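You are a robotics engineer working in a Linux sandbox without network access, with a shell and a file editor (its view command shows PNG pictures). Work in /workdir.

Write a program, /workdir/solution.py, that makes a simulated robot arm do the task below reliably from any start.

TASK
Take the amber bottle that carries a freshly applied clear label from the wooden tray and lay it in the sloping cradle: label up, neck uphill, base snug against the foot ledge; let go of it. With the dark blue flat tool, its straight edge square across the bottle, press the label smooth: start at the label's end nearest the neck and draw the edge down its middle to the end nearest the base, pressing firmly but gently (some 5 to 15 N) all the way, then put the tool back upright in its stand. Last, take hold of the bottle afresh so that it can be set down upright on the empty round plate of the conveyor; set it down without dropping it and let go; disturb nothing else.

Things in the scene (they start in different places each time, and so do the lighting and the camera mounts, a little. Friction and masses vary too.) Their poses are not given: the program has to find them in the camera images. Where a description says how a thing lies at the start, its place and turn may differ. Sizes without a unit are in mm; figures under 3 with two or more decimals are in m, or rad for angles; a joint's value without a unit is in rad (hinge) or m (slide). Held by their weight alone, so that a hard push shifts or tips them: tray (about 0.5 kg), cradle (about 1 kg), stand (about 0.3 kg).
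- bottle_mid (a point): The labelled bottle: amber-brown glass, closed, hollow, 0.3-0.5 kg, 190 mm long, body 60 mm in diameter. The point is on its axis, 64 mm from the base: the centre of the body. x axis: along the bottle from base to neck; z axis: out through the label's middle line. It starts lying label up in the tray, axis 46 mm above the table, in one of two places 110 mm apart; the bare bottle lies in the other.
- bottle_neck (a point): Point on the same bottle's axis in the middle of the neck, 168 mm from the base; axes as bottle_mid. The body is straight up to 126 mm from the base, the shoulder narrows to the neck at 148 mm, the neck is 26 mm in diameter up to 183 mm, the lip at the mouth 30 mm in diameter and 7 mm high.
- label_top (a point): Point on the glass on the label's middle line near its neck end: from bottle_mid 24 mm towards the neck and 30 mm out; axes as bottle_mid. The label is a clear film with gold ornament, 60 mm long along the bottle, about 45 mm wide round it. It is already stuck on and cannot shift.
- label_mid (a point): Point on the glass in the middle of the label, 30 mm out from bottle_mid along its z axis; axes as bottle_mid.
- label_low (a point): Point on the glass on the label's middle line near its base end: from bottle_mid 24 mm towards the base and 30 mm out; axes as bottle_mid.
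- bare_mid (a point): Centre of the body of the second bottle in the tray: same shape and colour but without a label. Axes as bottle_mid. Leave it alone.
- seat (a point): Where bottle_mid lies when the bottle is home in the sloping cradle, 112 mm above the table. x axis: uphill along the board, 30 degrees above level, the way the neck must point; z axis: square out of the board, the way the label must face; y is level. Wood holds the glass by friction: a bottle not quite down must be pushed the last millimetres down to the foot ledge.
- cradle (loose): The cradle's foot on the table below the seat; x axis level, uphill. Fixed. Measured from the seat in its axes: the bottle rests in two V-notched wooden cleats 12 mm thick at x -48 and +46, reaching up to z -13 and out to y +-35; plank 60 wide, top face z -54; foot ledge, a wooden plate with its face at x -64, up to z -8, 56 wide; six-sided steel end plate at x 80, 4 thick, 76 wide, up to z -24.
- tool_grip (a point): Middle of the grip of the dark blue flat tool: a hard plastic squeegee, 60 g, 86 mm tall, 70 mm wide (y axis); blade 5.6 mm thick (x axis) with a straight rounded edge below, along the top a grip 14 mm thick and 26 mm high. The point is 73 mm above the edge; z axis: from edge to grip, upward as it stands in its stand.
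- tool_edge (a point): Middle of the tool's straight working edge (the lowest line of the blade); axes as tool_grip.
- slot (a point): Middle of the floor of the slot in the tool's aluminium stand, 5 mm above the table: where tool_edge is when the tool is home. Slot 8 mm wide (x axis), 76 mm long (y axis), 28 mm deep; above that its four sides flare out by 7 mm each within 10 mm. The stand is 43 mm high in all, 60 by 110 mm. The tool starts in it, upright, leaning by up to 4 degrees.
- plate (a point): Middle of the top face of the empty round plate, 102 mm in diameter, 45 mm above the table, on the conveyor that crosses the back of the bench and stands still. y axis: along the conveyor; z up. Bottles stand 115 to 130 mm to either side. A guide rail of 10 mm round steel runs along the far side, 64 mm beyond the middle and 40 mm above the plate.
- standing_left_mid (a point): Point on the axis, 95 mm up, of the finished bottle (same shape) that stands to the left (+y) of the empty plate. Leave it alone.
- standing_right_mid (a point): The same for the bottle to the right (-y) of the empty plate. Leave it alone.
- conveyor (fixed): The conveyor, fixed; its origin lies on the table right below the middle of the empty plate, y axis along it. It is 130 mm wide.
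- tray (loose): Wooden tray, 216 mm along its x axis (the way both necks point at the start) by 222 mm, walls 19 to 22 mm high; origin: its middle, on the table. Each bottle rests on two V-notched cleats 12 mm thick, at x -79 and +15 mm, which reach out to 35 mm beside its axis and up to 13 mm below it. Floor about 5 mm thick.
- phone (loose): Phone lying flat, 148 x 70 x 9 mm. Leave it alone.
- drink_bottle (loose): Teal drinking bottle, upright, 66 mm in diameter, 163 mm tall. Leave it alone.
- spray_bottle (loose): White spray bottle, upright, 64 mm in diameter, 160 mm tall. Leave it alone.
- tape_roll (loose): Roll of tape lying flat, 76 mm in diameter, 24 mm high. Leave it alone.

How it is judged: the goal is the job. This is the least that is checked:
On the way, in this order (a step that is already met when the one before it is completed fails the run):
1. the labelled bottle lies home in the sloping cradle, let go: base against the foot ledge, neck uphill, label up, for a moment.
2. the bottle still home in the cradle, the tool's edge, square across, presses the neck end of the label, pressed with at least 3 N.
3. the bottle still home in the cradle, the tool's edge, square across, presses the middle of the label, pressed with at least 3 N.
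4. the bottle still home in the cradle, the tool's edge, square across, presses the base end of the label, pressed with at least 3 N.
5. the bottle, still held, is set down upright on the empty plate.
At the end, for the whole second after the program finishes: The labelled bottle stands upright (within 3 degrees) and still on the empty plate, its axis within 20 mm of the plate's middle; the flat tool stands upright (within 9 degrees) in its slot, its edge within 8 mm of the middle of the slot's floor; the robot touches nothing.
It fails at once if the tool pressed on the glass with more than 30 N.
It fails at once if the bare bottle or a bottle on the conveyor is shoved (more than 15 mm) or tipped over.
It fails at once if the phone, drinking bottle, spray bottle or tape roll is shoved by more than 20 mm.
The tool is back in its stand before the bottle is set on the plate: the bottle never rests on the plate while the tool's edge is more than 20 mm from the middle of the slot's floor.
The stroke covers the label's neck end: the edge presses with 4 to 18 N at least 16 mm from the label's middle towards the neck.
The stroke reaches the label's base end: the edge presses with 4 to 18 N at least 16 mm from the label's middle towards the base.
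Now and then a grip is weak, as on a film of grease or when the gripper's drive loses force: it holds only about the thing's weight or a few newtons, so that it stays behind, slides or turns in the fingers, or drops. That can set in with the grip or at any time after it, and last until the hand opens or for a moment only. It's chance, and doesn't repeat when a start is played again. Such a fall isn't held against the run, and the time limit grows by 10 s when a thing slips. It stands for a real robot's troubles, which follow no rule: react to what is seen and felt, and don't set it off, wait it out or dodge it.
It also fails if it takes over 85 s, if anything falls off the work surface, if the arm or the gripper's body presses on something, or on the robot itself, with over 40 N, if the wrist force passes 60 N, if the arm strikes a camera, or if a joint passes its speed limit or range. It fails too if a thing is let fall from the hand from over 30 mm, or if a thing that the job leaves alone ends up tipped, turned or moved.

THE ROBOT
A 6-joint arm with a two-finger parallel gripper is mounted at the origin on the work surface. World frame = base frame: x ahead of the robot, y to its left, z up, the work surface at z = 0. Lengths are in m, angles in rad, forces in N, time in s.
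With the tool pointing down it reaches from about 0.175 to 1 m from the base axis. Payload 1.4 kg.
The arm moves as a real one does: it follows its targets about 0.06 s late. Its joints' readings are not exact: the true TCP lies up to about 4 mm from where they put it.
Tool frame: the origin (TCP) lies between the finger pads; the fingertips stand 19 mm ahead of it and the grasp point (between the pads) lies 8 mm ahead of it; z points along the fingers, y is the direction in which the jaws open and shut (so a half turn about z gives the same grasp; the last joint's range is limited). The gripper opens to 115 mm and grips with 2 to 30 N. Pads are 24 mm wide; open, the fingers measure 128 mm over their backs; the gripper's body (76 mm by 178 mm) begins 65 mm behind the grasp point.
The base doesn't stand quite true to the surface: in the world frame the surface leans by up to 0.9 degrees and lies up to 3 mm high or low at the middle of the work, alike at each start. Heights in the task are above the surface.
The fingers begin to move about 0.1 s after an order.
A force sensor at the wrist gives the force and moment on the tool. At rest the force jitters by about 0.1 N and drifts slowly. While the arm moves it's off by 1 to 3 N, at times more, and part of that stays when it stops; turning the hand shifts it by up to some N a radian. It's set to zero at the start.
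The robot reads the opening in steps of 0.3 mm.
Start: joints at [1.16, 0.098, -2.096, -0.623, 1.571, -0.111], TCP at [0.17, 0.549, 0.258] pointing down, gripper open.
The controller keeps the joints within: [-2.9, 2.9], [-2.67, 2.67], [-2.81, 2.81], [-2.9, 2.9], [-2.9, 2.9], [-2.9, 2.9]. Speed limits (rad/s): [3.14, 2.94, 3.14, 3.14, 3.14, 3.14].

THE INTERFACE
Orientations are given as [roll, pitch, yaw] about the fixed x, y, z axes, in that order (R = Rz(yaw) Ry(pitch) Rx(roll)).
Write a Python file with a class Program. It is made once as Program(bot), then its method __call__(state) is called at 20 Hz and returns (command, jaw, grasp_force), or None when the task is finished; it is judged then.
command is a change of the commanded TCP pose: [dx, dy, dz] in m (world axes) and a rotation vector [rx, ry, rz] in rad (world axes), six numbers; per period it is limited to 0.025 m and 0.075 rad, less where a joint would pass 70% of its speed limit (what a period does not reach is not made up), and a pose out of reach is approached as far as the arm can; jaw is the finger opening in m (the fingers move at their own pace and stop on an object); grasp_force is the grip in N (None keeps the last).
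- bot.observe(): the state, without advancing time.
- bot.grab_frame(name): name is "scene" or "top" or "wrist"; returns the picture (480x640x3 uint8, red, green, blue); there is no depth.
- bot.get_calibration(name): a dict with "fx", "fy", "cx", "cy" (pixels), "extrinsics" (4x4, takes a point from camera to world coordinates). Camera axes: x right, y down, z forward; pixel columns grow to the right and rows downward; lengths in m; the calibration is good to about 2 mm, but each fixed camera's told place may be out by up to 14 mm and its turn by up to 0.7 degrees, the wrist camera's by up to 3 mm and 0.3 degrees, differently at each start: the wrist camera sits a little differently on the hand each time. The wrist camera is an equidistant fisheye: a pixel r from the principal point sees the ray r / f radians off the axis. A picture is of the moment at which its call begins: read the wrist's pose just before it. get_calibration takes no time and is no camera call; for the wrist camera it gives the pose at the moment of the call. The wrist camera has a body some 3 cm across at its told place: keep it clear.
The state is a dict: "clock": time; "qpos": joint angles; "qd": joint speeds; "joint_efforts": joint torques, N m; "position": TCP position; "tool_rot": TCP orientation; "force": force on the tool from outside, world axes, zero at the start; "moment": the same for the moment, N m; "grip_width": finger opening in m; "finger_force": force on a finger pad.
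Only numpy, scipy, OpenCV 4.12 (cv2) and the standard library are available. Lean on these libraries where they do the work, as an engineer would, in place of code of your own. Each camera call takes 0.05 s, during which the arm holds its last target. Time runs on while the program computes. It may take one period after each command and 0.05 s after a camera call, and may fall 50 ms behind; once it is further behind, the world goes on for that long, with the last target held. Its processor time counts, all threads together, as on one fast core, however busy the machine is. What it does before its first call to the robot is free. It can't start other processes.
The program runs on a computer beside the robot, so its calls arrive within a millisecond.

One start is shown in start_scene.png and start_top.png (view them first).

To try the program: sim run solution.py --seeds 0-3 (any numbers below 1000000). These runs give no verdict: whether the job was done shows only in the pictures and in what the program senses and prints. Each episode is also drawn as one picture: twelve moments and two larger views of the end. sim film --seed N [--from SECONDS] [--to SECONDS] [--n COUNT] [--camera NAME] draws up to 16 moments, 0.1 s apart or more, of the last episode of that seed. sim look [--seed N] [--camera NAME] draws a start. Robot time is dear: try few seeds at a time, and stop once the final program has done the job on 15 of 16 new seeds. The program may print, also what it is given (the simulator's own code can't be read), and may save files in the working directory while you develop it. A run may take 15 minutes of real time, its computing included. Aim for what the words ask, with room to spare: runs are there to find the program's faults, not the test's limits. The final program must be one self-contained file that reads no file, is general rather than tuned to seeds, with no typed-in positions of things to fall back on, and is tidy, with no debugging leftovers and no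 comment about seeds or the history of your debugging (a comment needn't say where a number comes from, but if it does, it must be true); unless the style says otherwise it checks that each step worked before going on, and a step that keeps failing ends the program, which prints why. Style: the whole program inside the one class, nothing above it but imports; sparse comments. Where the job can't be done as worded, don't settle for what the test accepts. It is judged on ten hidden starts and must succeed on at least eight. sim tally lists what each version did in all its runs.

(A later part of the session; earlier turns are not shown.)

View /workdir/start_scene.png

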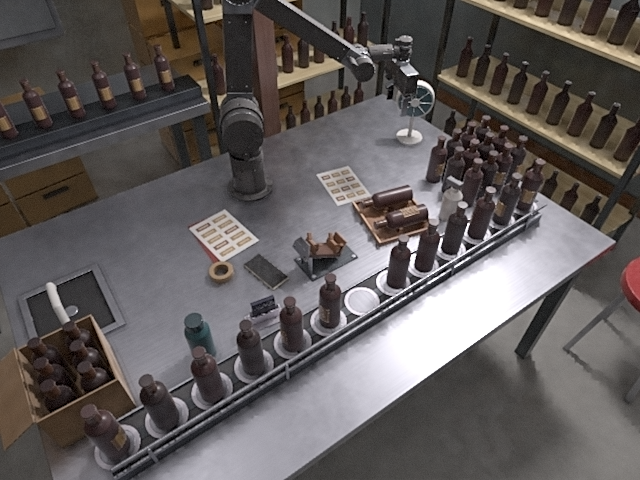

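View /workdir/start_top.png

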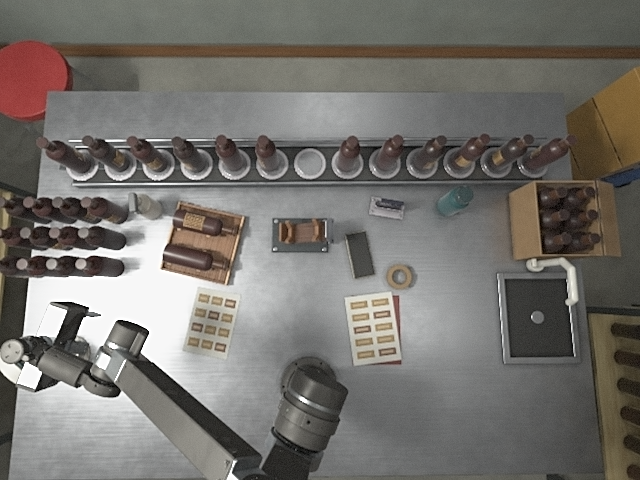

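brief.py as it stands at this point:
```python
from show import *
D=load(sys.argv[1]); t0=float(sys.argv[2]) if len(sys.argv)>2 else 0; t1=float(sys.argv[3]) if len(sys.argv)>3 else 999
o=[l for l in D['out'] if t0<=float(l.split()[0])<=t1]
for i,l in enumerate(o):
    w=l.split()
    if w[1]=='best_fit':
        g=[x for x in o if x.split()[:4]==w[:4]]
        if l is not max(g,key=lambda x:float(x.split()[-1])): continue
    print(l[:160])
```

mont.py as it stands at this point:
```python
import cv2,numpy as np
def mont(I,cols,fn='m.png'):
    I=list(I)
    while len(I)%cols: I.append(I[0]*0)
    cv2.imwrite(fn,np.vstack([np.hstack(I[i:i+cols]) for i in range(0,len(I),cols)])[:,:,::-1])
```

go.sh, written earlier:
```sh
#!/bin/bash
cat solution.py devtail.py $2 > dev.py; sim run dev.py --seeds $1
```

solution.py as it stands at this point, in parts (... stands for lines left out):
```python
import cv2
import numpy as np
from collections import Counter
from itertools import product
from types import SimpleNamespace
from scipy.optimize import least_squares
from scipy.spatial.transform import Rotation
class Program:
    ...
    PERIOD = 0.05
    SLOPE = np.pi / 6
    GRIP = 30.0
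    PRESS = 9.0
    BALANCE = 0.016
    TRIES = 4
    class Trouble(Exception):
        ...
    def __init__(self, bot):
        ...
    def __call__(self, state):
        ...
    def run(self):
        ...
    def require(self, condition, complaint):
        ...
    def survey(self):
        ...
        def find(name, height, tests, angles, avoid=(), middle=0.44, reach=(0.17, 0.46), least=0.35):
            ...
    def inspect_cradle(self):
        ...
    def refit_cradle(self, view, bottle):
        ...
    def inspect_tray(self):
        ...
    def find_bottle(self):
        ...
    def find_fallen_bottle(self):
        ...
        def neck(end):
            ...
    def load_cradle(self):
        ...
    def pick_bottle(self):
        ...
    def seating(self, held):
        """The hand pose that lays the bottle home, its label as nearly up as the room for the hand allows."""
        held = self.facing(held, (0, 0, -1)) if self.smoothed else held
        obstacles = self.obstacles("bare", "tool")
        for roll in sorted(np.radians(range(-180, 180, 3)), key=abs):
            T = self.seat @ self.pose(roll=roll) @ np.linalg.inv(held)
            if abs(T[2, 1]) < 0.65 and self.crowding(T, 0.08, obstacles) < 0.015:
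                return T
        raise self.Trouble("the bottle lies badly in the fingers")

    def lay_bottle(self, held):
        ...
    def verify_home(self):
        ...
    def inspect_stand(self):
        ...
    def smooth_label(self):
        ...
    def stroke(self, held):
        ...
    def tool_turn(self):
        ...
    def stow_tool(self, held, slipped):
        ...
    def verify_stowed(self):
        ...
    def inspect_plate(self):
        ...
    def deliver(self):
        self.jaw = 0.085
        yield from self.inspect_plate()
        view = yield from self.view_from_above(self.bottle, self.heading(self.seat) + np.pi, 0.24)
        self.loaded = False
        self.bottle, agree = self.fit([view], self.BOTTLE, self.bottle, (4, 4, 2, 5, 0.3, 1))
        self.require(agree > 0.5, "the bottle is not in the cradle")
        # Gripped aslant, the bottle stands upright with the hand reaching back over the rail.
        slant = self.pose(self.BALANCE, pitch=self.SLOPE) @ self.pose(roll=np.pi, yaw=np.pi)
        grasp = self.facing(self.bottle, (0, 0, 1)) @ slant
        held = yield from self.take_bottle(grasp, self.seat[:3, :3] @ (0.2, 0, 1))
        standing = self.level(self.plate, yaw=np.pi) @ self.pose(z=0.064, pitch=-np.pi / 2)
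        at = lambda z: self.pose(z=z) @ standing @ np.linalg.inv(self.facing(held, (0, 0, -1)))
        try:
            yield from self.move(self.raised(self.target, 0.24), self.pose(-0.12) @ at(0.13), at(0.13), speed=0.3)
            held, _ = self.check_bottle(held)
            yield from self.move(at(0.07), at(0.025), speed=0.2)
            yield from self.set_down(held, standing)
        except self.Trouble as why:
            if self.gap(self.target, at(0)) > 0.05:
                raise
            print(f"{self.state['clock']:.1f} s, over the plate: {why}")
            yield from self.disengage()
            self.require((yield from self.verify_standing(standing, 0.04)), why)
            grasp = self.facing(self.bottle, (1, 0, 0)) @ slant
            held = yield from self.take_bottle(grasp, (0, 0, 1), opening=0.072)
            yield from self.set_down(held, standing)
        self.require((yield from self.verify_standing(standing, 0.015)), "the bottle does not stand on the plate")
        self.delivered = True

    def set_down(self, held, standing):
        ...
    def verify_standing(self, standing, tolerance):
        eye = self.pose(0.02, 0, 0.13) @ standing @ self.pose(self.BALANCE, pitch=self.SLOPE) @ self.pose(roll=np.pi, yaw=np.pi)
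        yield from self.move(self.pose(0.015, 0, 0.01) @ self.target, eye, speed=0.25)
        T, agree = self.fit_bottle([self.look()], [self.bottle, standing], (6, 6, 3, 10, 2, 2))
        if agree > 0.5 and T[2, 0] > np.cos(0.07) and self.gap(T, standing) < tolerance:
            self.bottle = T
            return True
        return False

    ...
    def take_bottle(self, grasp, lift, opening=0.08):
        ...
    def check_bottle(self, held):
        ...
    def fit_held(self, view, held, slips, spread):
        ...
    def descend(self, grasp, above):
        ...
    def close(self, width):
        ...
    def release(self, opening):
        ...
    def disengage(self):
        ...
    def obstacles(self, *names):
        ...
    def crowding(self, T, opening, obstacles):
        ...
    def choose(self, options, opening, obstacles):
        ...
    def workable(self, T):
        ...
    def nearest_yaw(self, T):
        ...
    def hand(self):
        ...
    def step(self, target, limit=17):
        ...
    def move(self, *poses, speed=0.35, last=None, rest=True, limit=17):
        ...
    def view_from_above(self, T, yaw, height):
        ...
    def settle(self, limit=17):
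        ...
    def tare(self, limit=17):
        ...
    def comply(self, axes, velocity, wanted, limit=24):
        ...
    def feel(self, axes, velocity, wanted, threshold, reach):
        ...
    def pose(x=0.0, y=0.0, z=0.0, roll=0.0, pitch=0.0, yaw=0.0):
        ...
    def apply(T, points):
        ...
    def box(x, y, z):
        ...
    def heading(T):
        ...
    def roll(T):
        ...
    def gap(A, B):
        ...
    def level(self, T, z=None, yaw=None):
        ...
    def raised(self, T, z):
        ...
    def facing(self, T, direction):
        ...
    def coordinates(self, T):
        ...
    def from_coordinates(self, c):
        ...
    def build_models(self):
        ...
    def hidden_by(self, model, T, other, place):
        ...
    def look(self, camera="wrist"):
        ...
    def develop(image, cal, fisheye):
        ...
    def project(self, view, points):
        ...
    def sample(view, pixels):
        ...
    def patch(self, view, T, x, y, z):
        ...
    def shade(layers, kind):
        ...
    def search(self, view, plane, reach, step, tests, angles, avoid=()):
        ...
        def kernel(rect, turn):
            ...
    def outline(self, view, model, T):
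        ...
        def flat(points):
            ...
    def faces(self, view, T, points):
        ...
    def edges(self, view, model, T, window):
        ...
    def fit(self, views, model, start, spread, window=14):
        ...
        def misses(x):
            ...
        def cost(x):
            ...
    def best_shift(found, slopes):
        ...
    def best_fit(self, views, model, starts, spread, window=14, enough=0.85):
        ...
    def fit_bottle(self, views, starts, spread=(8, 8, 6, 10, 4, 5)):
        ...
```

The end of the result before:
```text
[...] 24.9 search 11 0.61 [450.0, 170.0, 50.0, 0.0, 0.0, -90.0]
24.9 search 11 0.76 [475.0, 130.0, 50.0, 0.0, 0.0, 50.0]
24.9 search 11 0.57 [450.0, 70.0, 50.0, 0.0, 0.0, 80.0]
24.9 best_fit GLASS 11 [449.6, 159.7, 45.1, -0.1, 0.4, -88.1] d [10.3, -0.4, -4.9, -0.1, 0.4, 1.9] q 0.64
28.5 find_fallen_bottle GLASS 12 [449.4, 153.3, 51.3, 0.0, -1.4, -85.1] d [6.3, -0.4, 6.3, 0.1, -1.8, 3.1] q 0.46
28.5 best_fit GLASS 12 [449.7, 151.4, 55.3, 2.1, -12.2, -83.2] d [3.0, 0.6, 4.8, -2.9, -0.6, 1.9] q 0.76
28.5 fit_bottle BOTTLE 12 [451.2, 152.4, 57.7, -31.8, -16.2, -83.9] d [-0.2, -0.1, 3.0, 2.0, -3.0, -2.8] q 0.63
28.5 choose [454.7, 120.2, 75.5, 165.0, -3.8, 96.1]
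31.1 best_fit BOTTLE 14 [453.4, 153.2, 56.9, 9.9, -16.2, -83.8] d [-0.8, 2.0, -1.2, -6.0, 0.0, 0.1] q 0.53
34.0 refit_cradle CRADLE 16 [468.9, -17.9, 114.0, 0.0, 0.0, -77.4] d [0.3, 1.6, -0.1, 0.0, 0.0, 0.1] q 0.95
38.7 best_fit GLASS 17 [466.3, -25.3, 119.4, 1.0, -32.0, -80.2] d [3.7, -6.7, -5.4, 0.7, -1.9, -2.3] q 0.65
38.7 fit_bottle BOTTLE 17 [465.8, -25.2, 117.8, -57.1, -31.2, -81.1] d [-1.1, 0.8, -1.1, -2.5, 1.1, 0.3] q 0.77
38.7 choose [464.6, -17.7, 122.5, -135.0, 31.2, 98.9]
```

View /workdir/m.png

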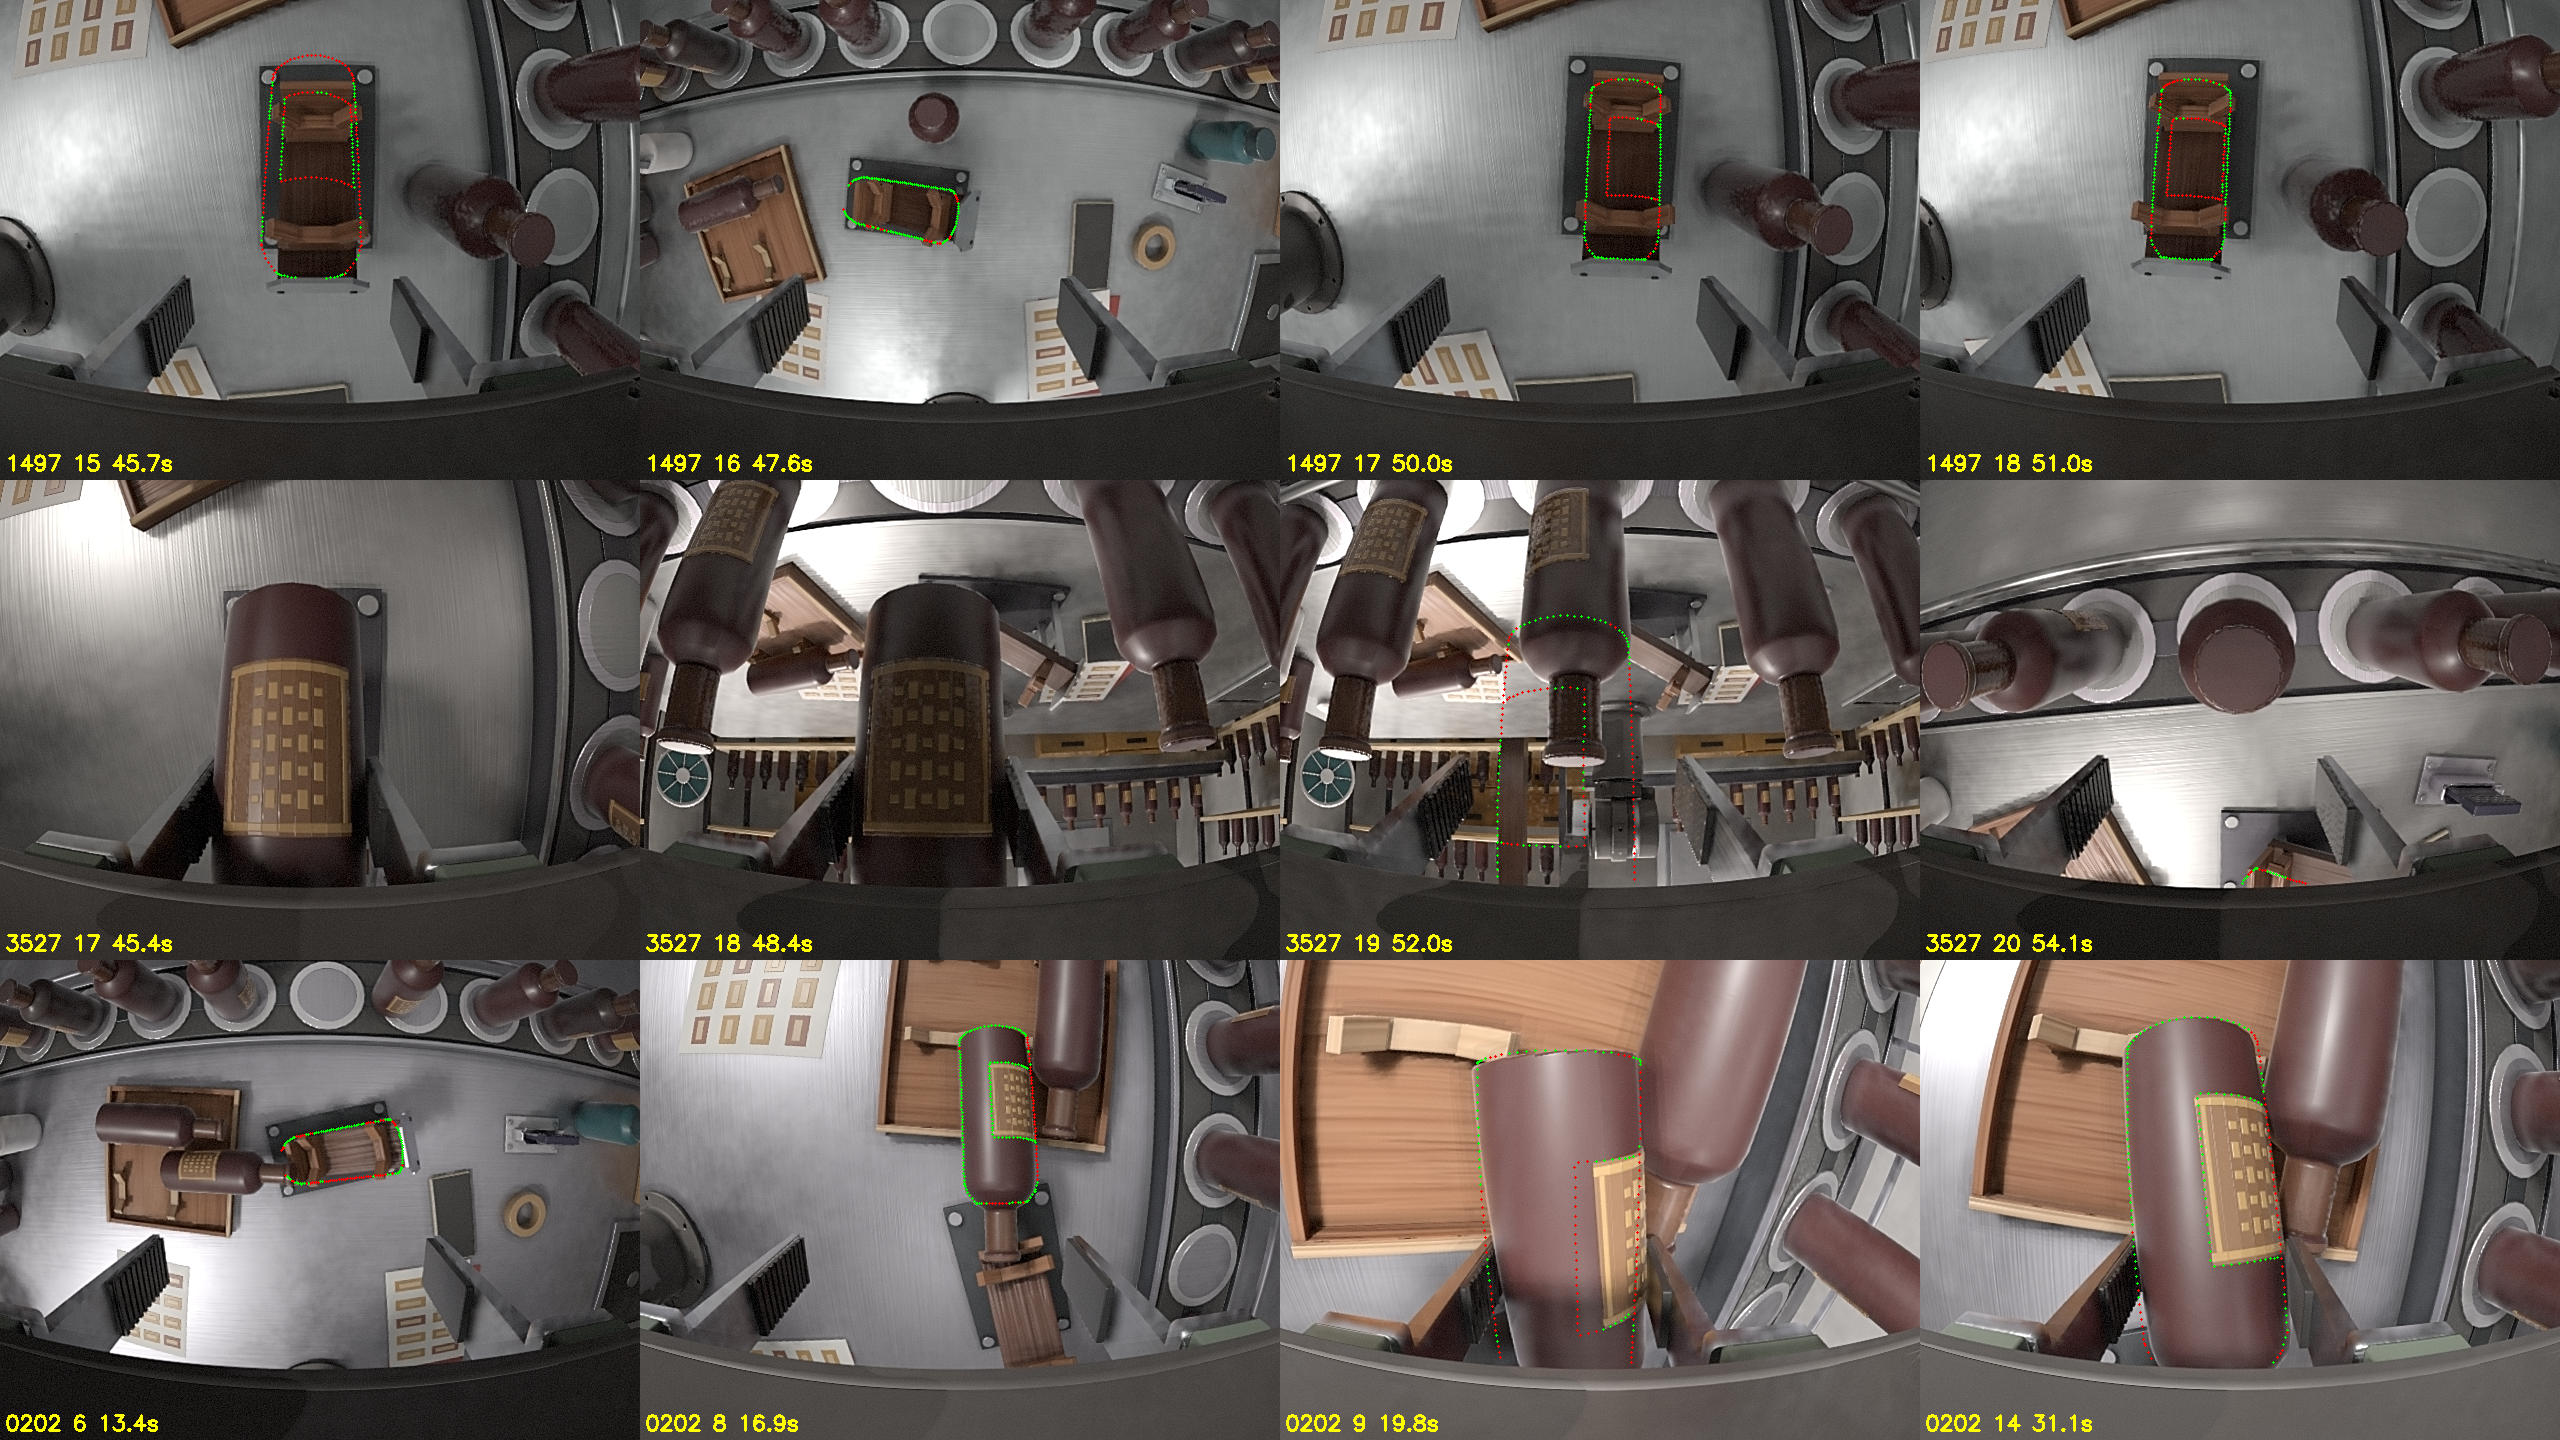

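```bash
cd /workdir && python3 show.py 0202 t 33.8 37 2 | cut -c1-170; python3 brief.py 0202 38 60;  python3 show.py 1561 t 43.8 54 4 | cut -c1-170; sim tally | tail -9
```

```text
33.80 [466.5 -50.  173.9] [ 0.9 -1.3 -2.9] F [ 1.6  1.1 -2.3] M [-1.3 51.8  0.4] w 61.8 ff 28.6 load_cradle:165 lay_bottle:196 move:561
33.90 [466.9 -50.6 170.7] [ 0.5 -0.9 -0.3] F [ 1.9  1.  -2.2] M [-1.2 51.8  0.8] w 61.8 ff 28.6 load_cradle:165 lay_bottle:196 move:561
34.00 [467.3 -50.9 170.5] [ 0.2 -0.6 -0.2] F [ 2.   0.7 -1.6] M [-1.4 49.8 -0.2] w 61.8 ff 28.6 load_cradle:165 lay_bottle:203 move:561
34.15 [467.5 -51.1 171.1] [-0.  -0.2 -2. ] F [ 1.9  0.8 -2.1] M [-0.8 52.   1.3] w 61.8 ff 28.6 load_cradle:165 lay_bottle:203 move:561
34.25 [467.9 -51.2 171.4] [-0.3  0.3 -5. ] F [ 1.7  0.8 -1.4] M [ 0.1 48.7 -0.4] w 61.8 ff 28.6 load_cradle:165 lay_bottle:203 move:561
34.35 [468.1 -51.3 168.9] [-0.3  1.  -6.8] F [ 1.8  0.3 -1.6] M [-1.7 49.8 -0.3] w 61.8 ff 28.6 load_cradle:165 lay_bottle:203 move:561
34.45 [468.  -50.9 163.8] [-0.1  1.2 -6.5] F [ 2.1  0.7 -2.5] M [-1.3 50.9 -0.8] w 61.8 ff 28.6 load_cradle:165 lay_bottle:203 move:561
34.55 [467.9 -50.  157.7] [ 0.3  1.  -5. ] F [ 1.9  0.5 -2.3] M [-0.6 52.1  0.4] w 61.8 ff 28.6 load_cradle:165 lay_bottle:203 move:561
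34.65 [467.9 -49.1 152.4] [ 0.3  0.6 -3.4] F [1.4 0.8 1. ] M [-7.  35.   2.6] w 61.8 ff 30.7 load_cradle:165 lay_bottle:203 move:561
34.75 [469.2 -48.5 150.1] [-0.8  0.3 -3.2] F [1.4 3.2 8.2] M [12.1  3.4 11.3] w 61.4 ff 34.4 load_cradle:165 lay_bottle:203 move:561
34.85 [469.9 -48.1 148.9] [-1.5  0.  -2.5] F [ 1.4  3.7 10.1] M [16.2 -4.4 13.6] w 61.4 ff 35.4 load_cradle:165 lay_bottle:203 move:561
34.95 [470.1 -48.  148.6] [-1.7 -0.1 -2.3] F [1.5 3.3 9.8] M [11.5 -5.3 12.8] w 61.4 ff 35.2 lay_bottle:203 move:564 settle:584
35.05 [470.1 -48.  148.6] [-1.7 -0.1 -2.3] F [1.5 3.3 9.6] M [11.7 -4.9 13.3] w 61.4 ff 35.2 load_cradle:165 lay_bottle:204 tare:591
35.15 [470.1 -48.  148.6] [-1.8  0.2 -2.4] F [ 0. -0.  0.] M [12.1 -3.9 13.5] w 61.4 ff 35.2 lay_bottle:207 feel:606 comply:599
35.25 [470.1 -47.9 148.7] [-1.9  0.6 -2.8] F [ 0.2 -0.9 -1.5] M [-0.4 -1.2  8.6] w 61.4 ff 34.3 lay_bottle:207 feel:606 comply:599
35.35 [470.1 -47.7 148.6] [-2.   0.9 -3. ] F [ 1.1 -2.3 -3. ] M [-24.6  -9.5   3.6] w 61.4 ff 33.5 lay_bottle:207 feel:606 comply:599
35.45 [470.1 -47.4 148.4] [-2.   0.5 -2.7] F [ 2.3 -3.4 -3.1] M [-37.8 -30.1   0.6] w 61.4 ff 33.9 lay_bottle:207 feel:608 comply:599
35.55 [470.1 -47.2 148.1] [-1.7 -0.1 -3.1] F [ 2.6 -3.  -2.9] M [-36.7 -39.1   4.1] w 61.4 ff 34.5 lay_bottle:208 feel:606 comply:599
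35.65 [470.2 -47.2 147.9] [-1.5 -0.5 -3.6] F [ 1.3 -2.3 -0.6] M [-27.3 -26.2   4. ] w 61.4 ff 35.0 lay_bottle:208 feel:606 comply:599
35.75 [470.4 -47.1 147.3] [-1.7 -1.  -3.7] F [-0.2 -0.2  2.2] M [  1.5 -16.   12.7] w 61.4 ff 36.2 lay_bottle:208 feel:606 comply:599
35.85 [470.6 -47.1 146.9] [-2.  -0.6 -2.8] F [-0.1  1.2  3.8] M [ 21.6 -26.1  19.8] w 61.4 ff 37.6 load_cradle:165 lay_bottle:210 comply:599
35.95 [470.6 -47.1 146.9] [-2.  -0.4 -3. ] F [0.3 1.2 2.6] M [ 25.3 -26.5  21.7] w 61.4 ff 37.2 load_cradle:165 lay_bottle:210 comply:599
36.05 [470.6 -47.1 146.8] [-1.9 -0.2 -3.2] F [0.4 1.  2.5] M [ 23.6 -27.7  21.2] w 61.4 ff 37.2 load_cradle:165 lay_bottle:210 comply:599
36.15 [470.6 -47.  146.9] [-1.9 -0.1 -3.4] F [0.3 0.4 2.6] M [ 12.9 -29.2  17.7] w 61.4 ff 37.1 load_cradle:165 lay_bottle:210 comply:599
36.25 [470.7 -47.  146.8] [-1.9 -0.1 -3.4] F [-0.2  0.3  3.7] M [  8.1 -22.6  15. ] w 61.4 ff 37.1 load_cradle:165 lay_bottle:212 release:458
36.35 [470.7 -47.  146.7] [-1.9 -0.1 -3.3] F [-0.6  0.3  4.2] M [  6.6 -20.8  14.7] w 61.4 ff 37.2 load_cradle:165 lay_bottle:212 release:458
36.45 [472.6 -46.8 148.9] [-3.8 -0.4 -5.5] F [ 5.   3.5 13.8] M [  46.  -176.7   49.3] w 71.1 ff 10.8 load_cradle:165 lay_bottle:212 release:458
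36.55 [474.1 -47.  150.4] [-5.5 -0.1 -6.7] F [ 5.4  4.1 16.8] M [  41.1 -189.9   50.9] w 78.8 ff 12.0 run:67 disengage:465 settle:584
36.65 [474.1 -47.1 150.7] [-5.5 -0.1 -5.1] F [ 6.   2.3 12.9] M [  19.6 -183.7   44.4] w 79.8 ff 10.7 run:67 disengage:478 move:561
36.75 [473.7 -47.2 150.7] [-5.1  0.1  2.1] F [ 6.7 -0.6  6.3] M [ -12.2 -155.1   29.9] w 79.8 ff 7.9 run:67 disengage:478 move:561
36.85 [470.5 -46.8 151.4] [-1.9 -0.4 14.3] F [  1.3  -1.5 -11.1] M [14.  19.1  7.4] w 79.8 ff 1.1 run:67 disengage:478 move:561
36.95 [467.6 -46.1 160.4] [ 1.  -1.1 22.2] F [  0.1  -2.1 -10. ] M [ 4.3 51.8 -0.6] w 80.2 ff 0.6 run:67 disengage:478 move:561
38.7 best_fit GLASS 17 [466.3, -25.3, 119.4, 1.0, -32.0, -80.2] d [3.7, -6.7, -5.4, 0.7, -1.9, -2.3] q 0.65
38.7 fit_bottle BOTTLE 17 [465.8, -25.2, 117.8, -57.1, -31.2, -81.1] d [-1.1, 0.8, -1.1, -2.5, 1.1, 0.3] q 0.77
38.7 choose [464.6, -17.7, 122.5, -135.0, 31.2, 98.9]
41.4 best_fit BOTTLE 18 [464.8, -21.6, 114.5, -43.7, -31.2, -81.0] d [-4.9, 0.3, -0.9, 1.2, -0.0, 0.1] q 0.61
44.0 refit_cradle CRADLE 20 [461.4, -22.6, 116.1, 0.0, 0.0, -79.1] d [2.9, -8.3, 2.1, -0.0, -0.0, -1.8] q 0.92
48.4 best_fit GLASS 21 [461.0, -23.5, 115.2, 0.7, -28.8, -80.0] d [-0.2, 0.2, -5.6, -0.3, 1.2, -0.8] q 0.92
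48.4 fit_bottle BOTTLE 21 [461.3, -24.2, 113.6, 3.8, -29.2, -79.9] d [-0.1, 0.1, -1.7, -0.8, -0.4, 0.1] q 0.98
48.4 refit_cradle CRADLE 21 [461.8, -22.4, 115.3, 0.0, 0.0, -79.7] d [-0.1, 0.4, -0.8, 0.0, 0.0, -0.5] q 0.97
50.4 search 22 0.92 [496.0, -363.0, 85.0, 0.0, 0.0, 3.0]
50.4 best_fit STAND 22 [499.1, -360.4, 5.3, 0.0, -0.0, 2.1] d [3.2, 2.4, 0.3, 0.0, -0.0, -0.9] q 0.98
50.4 inspect_stand TOOL 22 [499.3, -361.3, 77.9, -0.0, 0.0, 2.1] d [3.3, 1.6, -0.1, -0.0, 0.0, -0.0] q 0.83
50.4 choose [499.1, -361.3, 83.0, 180.0, 0.0, 92.1]
52.2 smooth_label TOOL 23 [497.6, -359.2, 78.0, 0.0, -0.0, 2.1] d [-1.6, 2.1, -0.0, 0.0, -0.0, -0.0] q 0.77
55.0 stroke BOTTLE 24 [462.5, -22.2, 113.2, 3.6, -29.2, -79.9] d [-1.7, 1.5, 0.4, -0.2, -0.0, 0.0] q 0.8
43.88 [692.7 -95.2 152.8] [-0.1 -0.2 -2.6] F [-0.1  0.2 -3. ] M [ -2.7 -99.7   0.3] w 59.3 ff 30.0 run:63 deliver:360 move:561
44.08 [692.8 -95.2 150.6] [-0.2 -0.1 -0.8] F [ 0.1 -0.2 -2.6] M [ -1.9 -96.8  -1.7] w 59.3 ff 30.0 deliver:361 set_down:376 move:561
44.33 [693.1 -95.2 150.6] [-0.4 -0.1 -3.7] F [ 0.  -0.1  1. ] M [ -2.4 -46.6  -0. ] w 61.1 ff 0.0 deliver:361 set_down:376 move:561
44.52 [693.1 -95.2 145.5] [-0.5 -0.1 -5.4] F [-0.2  0.   0.6] M [ -1.9 -47.8  -0.6] w 62.5 ff 0.0 deliver:361 set_down:376 move:561
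44.73 [692.7 -95.  139.2] [-0.  -0.3 -2.7] F [-1.3  1.9 20.5] M [ 15.2 268.2 -35.1] w 59.3 ff 29.9 run:63 deliver:366 disengage:471
44.92 [692.7 -95.  139.3] [-0.1 -0.3 -2.7] F [-3.1  1.9 17.5] M [ 16.  238.9 -32.7] w 59.3 ff 29.9 deliver:366 disengage:472 tare:591
45.12 [693.  -95.2 138.1] [-0.4 -0.1 -1.5] F [  3.   -2.3 -18. ] M [ -3.7 -54.7   1.1] w 62.8 ff 0.0 deliver:366 disengage:477 release:458
45.33 [692.1 -95.  137.2] [ 0.6 -0.3 10.5] F [  3.4  -1.9 -17.5] M [ -2.3 -53.3  -0.2] w 70.1 ff 0.0 deliver:366 disengage:478 move:561
45.52 [691.5 -94.9 160.1] [ 1.2 -0.4 25.8] F [  3.6  -2.1 -16.9] M [ -2.8 -51.7  -0.6] w 70.4 ff 0.0 deliver:366 disengage:478 move:561
45.73 [692.5 -95.1 211.8] [ 0.1 -0.2 24.8] F [  2.8  -1.9 -17.8] M [ -1.7 -48.4   0.3] w 70.4 ff 0.0 deliver:366 disengage:478 move:561
45.92 [693.7 -95.3 257.7] [-1.   0.   7.8] F [  3.9  -2.5 -15.8] M [ -2.9 -44.2   0.2] w 70.4 ff 0.0 deliver:366 disengage:478 move:561
46.12 [693.2 -95.2 271.5] [-0.5 -0.1 -1.5] F [  3.3  -2.1 -16.8] M [ -1.7 -46.   -0.6] w 70.4 ff 0.0 disengage:478 move:564 settle:584
46.33 [692.5 -95.2 270.7] [ 2.3 -0.2  0.8] F [  2.7  -2.1 -17.4] M [ -1.7 -48.6  -0.7] w 73.9 ff 0.0 deliver:367 verify_standing:386 move:561
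46.52 [697.2 -95.7 273.4] [ 3.6  0.4 -0.3] F [  3.   -2.2 -16.8] M [ -2.5 -47.    0.6] w 89.5 ff 0.0 deliver:367 verify_standing:386 move:561
46.73 [704.4 -95.5 272.3] [ 2.7  0.2 -3.7] F [  3.2  -2.1 -16.8] M [ -2.1 -46.8   0. ] w 89.9 ff 0.0 deliver:367 verify_standing:386 move:561
46.92 [708.9 -95.2 264.4] [ 0.7 -0.1 -4.4] F [  2.7  -2.1 -16.7] M [ -2.  -47.3  -0.2] w 89.9 ff 0.0 deliver:367 verify_standing:386 move:561
47.12 [709.6 -95.2 257.2] [ 0.4 -0.2 -1.9] F [  3.2  -2.  -16.9] M [ -1.6 -48.9  -0.4] w 89.9 ff 0.0 deliver:367 verify_standing:386 move:561
47.33 [709.9 -95.2 255.7] [ 0.3 -0.1 -1.2] F [  3.2  -1.9 -16.8] M [ -2.2 -48.4  -1.2] w 89.9 ff 0.0 take_bottle:398 descend:444 move:561
47.58 [711.4 -95.2 252.1] [  3.1   0.  -12. ] F [  3.1  -1.7 -15.7] M [ -2.9 -43.9  -0.3] w 80.2 ff 0.0 take_bottle:398 descend:444 move:561
47.77 [719.1 -95.  226.5] [  5.3   0.1 -22.3] F [  3.4  -1.5 -16.3] M [ -1.3 -44.2  -0.5] w 72.2 ff 0.0 take_bottle:398 descend:444 move:561
47.98 [728.2 -94.7 181.9] [ -0.3   0.1 -17.7] F [  3.6  -2.  -16.4] M [ -2.3 -50.   -0.4] w 71.8 ff 0.0 take_bottle:398 descend:444 move:561
48.17 [724.9 -93.8 146.1] [-7.9 -0.6 -5.7] F [  2.9  -2.5 -17.4] M [ -3.3 -50.9   1.1] w 71.8 ff 0.0 take_bottle:398 descend:444 move:561
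48.38 [707.6 -92.5 129.5] [-7.8 -1.7  0.2] F [  2.9  -1.7 -17.1] M [ -1.6 -48.6  -1.2] w 71.8 ff 0.0 take_bottle:398 descend:444 move:561
48.58 [693.4 -92.4 124. ] [-3.1 -1.7  0.2] F [  2.8  -2.1 -16.5] M [ -1.8 -48.3  -0.2] w 71.8 ff 0.0 take_bottle:398 descend:444 move:561
48.77 [688.4 -93.3 122.2] [-0.  -0.9  0.9] F [  3.   -2.1 -17. ] M [ -2.9 -47.1  -0.1] w 71.8 ff 0.0 take_bottle:398 descend:444 move:561
48.98 [688.5 -93.8 122.7] [-0.1 -0.3  0.4] F [  3.   -2.  -16.8] M [ -3.2 -48.9   0.2] w 71.8 ff 0.0 deliver:369 take_bottle:399 close:450
49.17 [688.6 -94.  123. ] [-0.2 -0.1  0.1] F [  3.1  -1.9 -20. ] M [ -1.2 -93.5  -1. ] w 59.3 ff 30.0 deliver:369 take_bottle:399 close:450
49.42 [688.7 -94.  123.4] [-0.3 -0.1  0.9] F [  3.2  -2.  -20.2] M [ -2.9 -98.6  -1.3] w 59.3 ff 30.0 deliver:369 take_bottle:405 move:561
49.62 [688.1 -94.  125.9] [ 0.3 -0.2  2.6] F [  3.2  -2.  -20.4] M [ -2.4 -98.4  -0.6] w 59.3 ff 30.0 deliver:369 take_bottle:405 move:561
49.83 [688.4 -94.  131.3] [-0.  -0.1  1.7] F [  3.3  -2.1 -20.4] M [ -3.  -97.4  -0.6] w 59.3 ff 30.0 deliver:369 take_bottle:405 move:561
50.02 [688.6 -94.  135.2] [-0.2 -0.1 -0.2] F [  3.   -1.8 -20.2] M [ -2.4 -97.1   0.1] w 59.3 ff 30.0 deliver:369 take_bottle:405 move:561
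50.23 [688.5 -94.  135.7] [-0.  -0.1 -0.7] F [  3.2  -1.9 -20.3] M [ -2.3 -97.5  -1.8] w 59.3 ff 30.0 deliver:370 set_down:376 move:561
50.52 [688.9 -94.3 135.9] [ 0.7 -0.5 -3. ] F [  3.1  -1.9 -20.2] M [ -3.3 -96.1  -0.8] w 59.3 ff 30.0 deliver:370 set_down:376 move:561
50.73 [690.2 -95.3 132.8] [ 0.2  0.  -1.7] F [  3.1  -2.  -20.3] M [ -2.2 -99.5  -0.5] w 59.3 ff 30.0 deliver:370 set_down:376 move:561
50.92 [690.3 -95.5 131.1] [ 0.2  0.2 -0.1] F [  3.1  -2.1 -20. ] M [ -2.  -97.7  -0.3] w 59.3 ff 30.0 deliver:370 set_down:377 tare:591
51.12 [690.5 -95.5 131. ] [-0.   0.2 -1.5] F [-0.1  0.1 -0.1] M [ -1.1 -97.9  -0.4] w 59.3 ff 30.0 set_down:378 feel:606 comply:599
51.33 [691.  -95.7 130.1] [-0.5  0.4 -2.5] F [ 0.3  0.1 -0. ] M [ -2.6 -96.   -0.6] w 59.3 ff 30.0 set_down:378 feel:606 comply:599
51.52 [690.6 -95.3 127.2] [-0.1  0.  -1.7] F [ 0.1  0.2 -0.1] M [ -1.  -98.2  -0.9] w 59.3 ff 30.0 set_down:378 feel:606 comply:599
51.73 [690.6 -95.2 125.1] [-0.1 -0.1 -1.5] F [ 0. -0.  0.] M [ -2.8 -96.9  -0.7] w 59.3 ff 30.0 set_down:378 feel:606 comply:599
51.92 [690.6 -95.2 123.3] [-0.1 -0.1 -0.5] F [-0.2 -0.   3.8] M [  9.4 -37.4   0.7] w 59.3 ff 30.0 set_down:378 feel:608 comply:599
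52.12 [690.6 -95.2 123.3] [-0.1 -0.1 -0.2] F [-0.  -0.1  6.1] M [11.1 -7.3  2.7] w 59.3 ff 30.0 deliver:370 set_down:380 comply:599
52.33 [690.5 -95.2 123.3] [-0.1 -0.2  0. ] F [ 0.1 -0.3  5.5] M [  9.1 -15.9   3.6] w 59.3 ff 30.0 deliver:370 set_down:380 comply:599
52.52 [690.5 -95.2 123.2] [ 0.  -0.1  0.1] F [-0.1  0.   3.2] M [ -2.5 -48.2  -0.5] w 62.8 ff 0.0 deliver:370 set_down:382 release:458
52.73 [690.5 -95.2 123.7] [ 2.2 -0.2  1. ] F [-0.2  0.1  3.2] M [ -2.8 -48.4  -0.2] w 69.1 ff 0.0 deliver:371 verify_standing:386 move:561
52.92 [695.4 -95.4 129.2] [3.3 0.  6.1] F [0.3 0.1 3.2] M [ -2.2 -49.    0.4] w 69.1 ff 0.0 deliver:371 verify_standing:386 move:561
53.12 [701.6 -95.2 146.3] [ 3.6 -0.2 18.5] F [0.1 0.2 3.2] M [ -2.2 -50.9   0.8] w 69.1 ff 0.0 deliver:371 verify_standing:386 move:561
53.33 [707.1 -95.2 183.5] [ 1.2 -0.2 25.3] F [-0.1  0.3  2.7] M [ -1.8 -50.    0.4] w 69.1 ff 0.0 deliver:371 verify_standing:386 move:561
53.52 [709.8 -95.4 228.1] [-0.3  0.  13.5] F [0.2 0.1 4.2] M [ -2.5 -44.4   0.1] w 69.1 ff 0.0 deliver:371 verify_standing:386 move:561
53.73 [710.6 -95.3 251.3] [-0.6 -0.   3.2] F [-0.  -0.2  3.9] M [ -2.4 -45.4   0.4] w 69.1 ff 0.0 deliver:371 verify_standing:386 move:561
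53.92 [710.2 -95.2 254.9] [-0.1 -0.1  0.1] F [-0.2  0.   3.2] M [ -2.3 -47.7   0.3] w 69.1 ff 0.0 
version 8, dev.py: 1 runs, on seeds 27; peak wrist force 10 N, highest fall 0 mm, largest shift of a thing to be left alone 3 mm
version 9, dev.py: 4 runs, on seeds 41-44; peak wrist force 16 N, highest fall 66 mm, largest shift of a thing to be left alone 6 mm
version 10, dev.py: 4 runs, on seeds 45-48; peak wrist force 10 N, highest fall 156 mm, largest shift of a thing to be left alone 1 mm
version 11, dev.py: 4 runs, on seeds 41-42,46,49; peak wrist force 28 N, highest fall 91 mm, largest shift of a thing to be left alone 4 mm
version 12, dev.py: 1 runs, on seeds 46; peak wrist force 5 N, highest fall 91 mm, largest shift of a thing to be left alone 0 mm
version 13, dev.py: 4 runs, on seeds 47,50-52; peak wrist force 10 N, highest fall 135 mm, largest shift of a thing to be left alone 4 mm
version 14, dev.py: 3 runs, on seeds 47,51,53; peak wrist force 6 N, highest fall 117 mm, largest shift of a thing to be left alone 1 mm
version 15, dev.py: 4 runs, on seeds 54-57; peak wrist force 42 N, highest fall 127 mm, largest shift of a thing to be left alone 4 mm
The program as it stands hasn't run.
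```

```bash
cd /workdir && python3 - <<'E'
s=open('solution.py').read()
def rep(a,b):
    global s
    assert s.count(a)==1,(a,s.count(a)); s=s.replace(a,b)
rep('obstacles = self.obstacles("bare", "tool")\n','obstacles = self.obstacles("bare", "tool", "cradle")\n')
rep("yield from self.move(at(0.07), at(0.025), speed=0.2)","yield from self.move(at(0.025), speed=0.09, limit=12)")
rep("""        T, agree = self.fit_bottle([self.look()], [self.bottle, standing], (6, 6, 3, 10, 2, 2))
""","""        starts = [self.pose(y=y) @ standing for y in (0, -0.015, 0.015)]
        T, agree = self.fit_bottle([self.look()], starts, (3, 6, 6, 10, 2, 2))
""")
open('solution.py','w').write(s)
E
cat > diffx.py <<'E'

Dev = Program
class Program(Dev):
    def run(s):
        start=s.target
        a=[np.mean([s.bot.grab_frame(c) for _ in range(4)],0) for c in ('top','scene')]
        yield from super().run()
        yield from s.move(s.raised(s.target,.33),s.raised(start,.33),start)
        b=[np.mean([s.bot.grab_frame(c) for _ in range(4)],0) for c in ('top','scene')]
        np.save('data/diff_%s.npy'%str(s.tag)[-4:],np.array([a,b]))
E
./go.sh 27 diffx.py; sim tally | tail -2; python3 audit.py 1; python3 - <<'E'
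import glob,os,numpy as np,cv2
from mont import mont
a,b=np.load(max(glob.glob('data/diff_*.npy'),key=os.path.getmtime))
I=[]
for x,y in zip(a,b): I+=[np.uint8(y),np.uint8(np.clip(128+3*(y-x),0,255))]
mont([cv2.resize(i,None,fx=1.6,fy=1.6) for i in I],2)
E
```

View /workdir/m.png

```text
seed 27: ran (56.12 s, 0.57 s of it while the program computed)
  peaks (forces smoothed over 0.04 s; joint_speed as a share of its limit): {'wrist_N': 9.57, 'joint_speed': 0.52}
  printed:
    Done.
    tag 1799216534837936887
seed 27 drawn, picture: /workdir/pics/film_50_27.png
1 run
version 16, dev.py: 1 runs, on seeds 27; peak wrist force 10 N, highest fall 0 mm, largest shift of a thing to be left alone 3 mm
The program as it stands hasn't run.
6887 home [ 1.7 -1.  -1.9  0.4  0.5 -0.3] q0.99 cradle shift [-0.2 -1.6  0.6] | stroke 29.2..-25.2 z3.1 F 8.8-9.7 | stand [-0.   4.5 -1.1] q0.75 0.82 tool [ 4.8 -3.5] | plate [1.8 0.3] tilt 0.9 q0.92 minq 0.00
```

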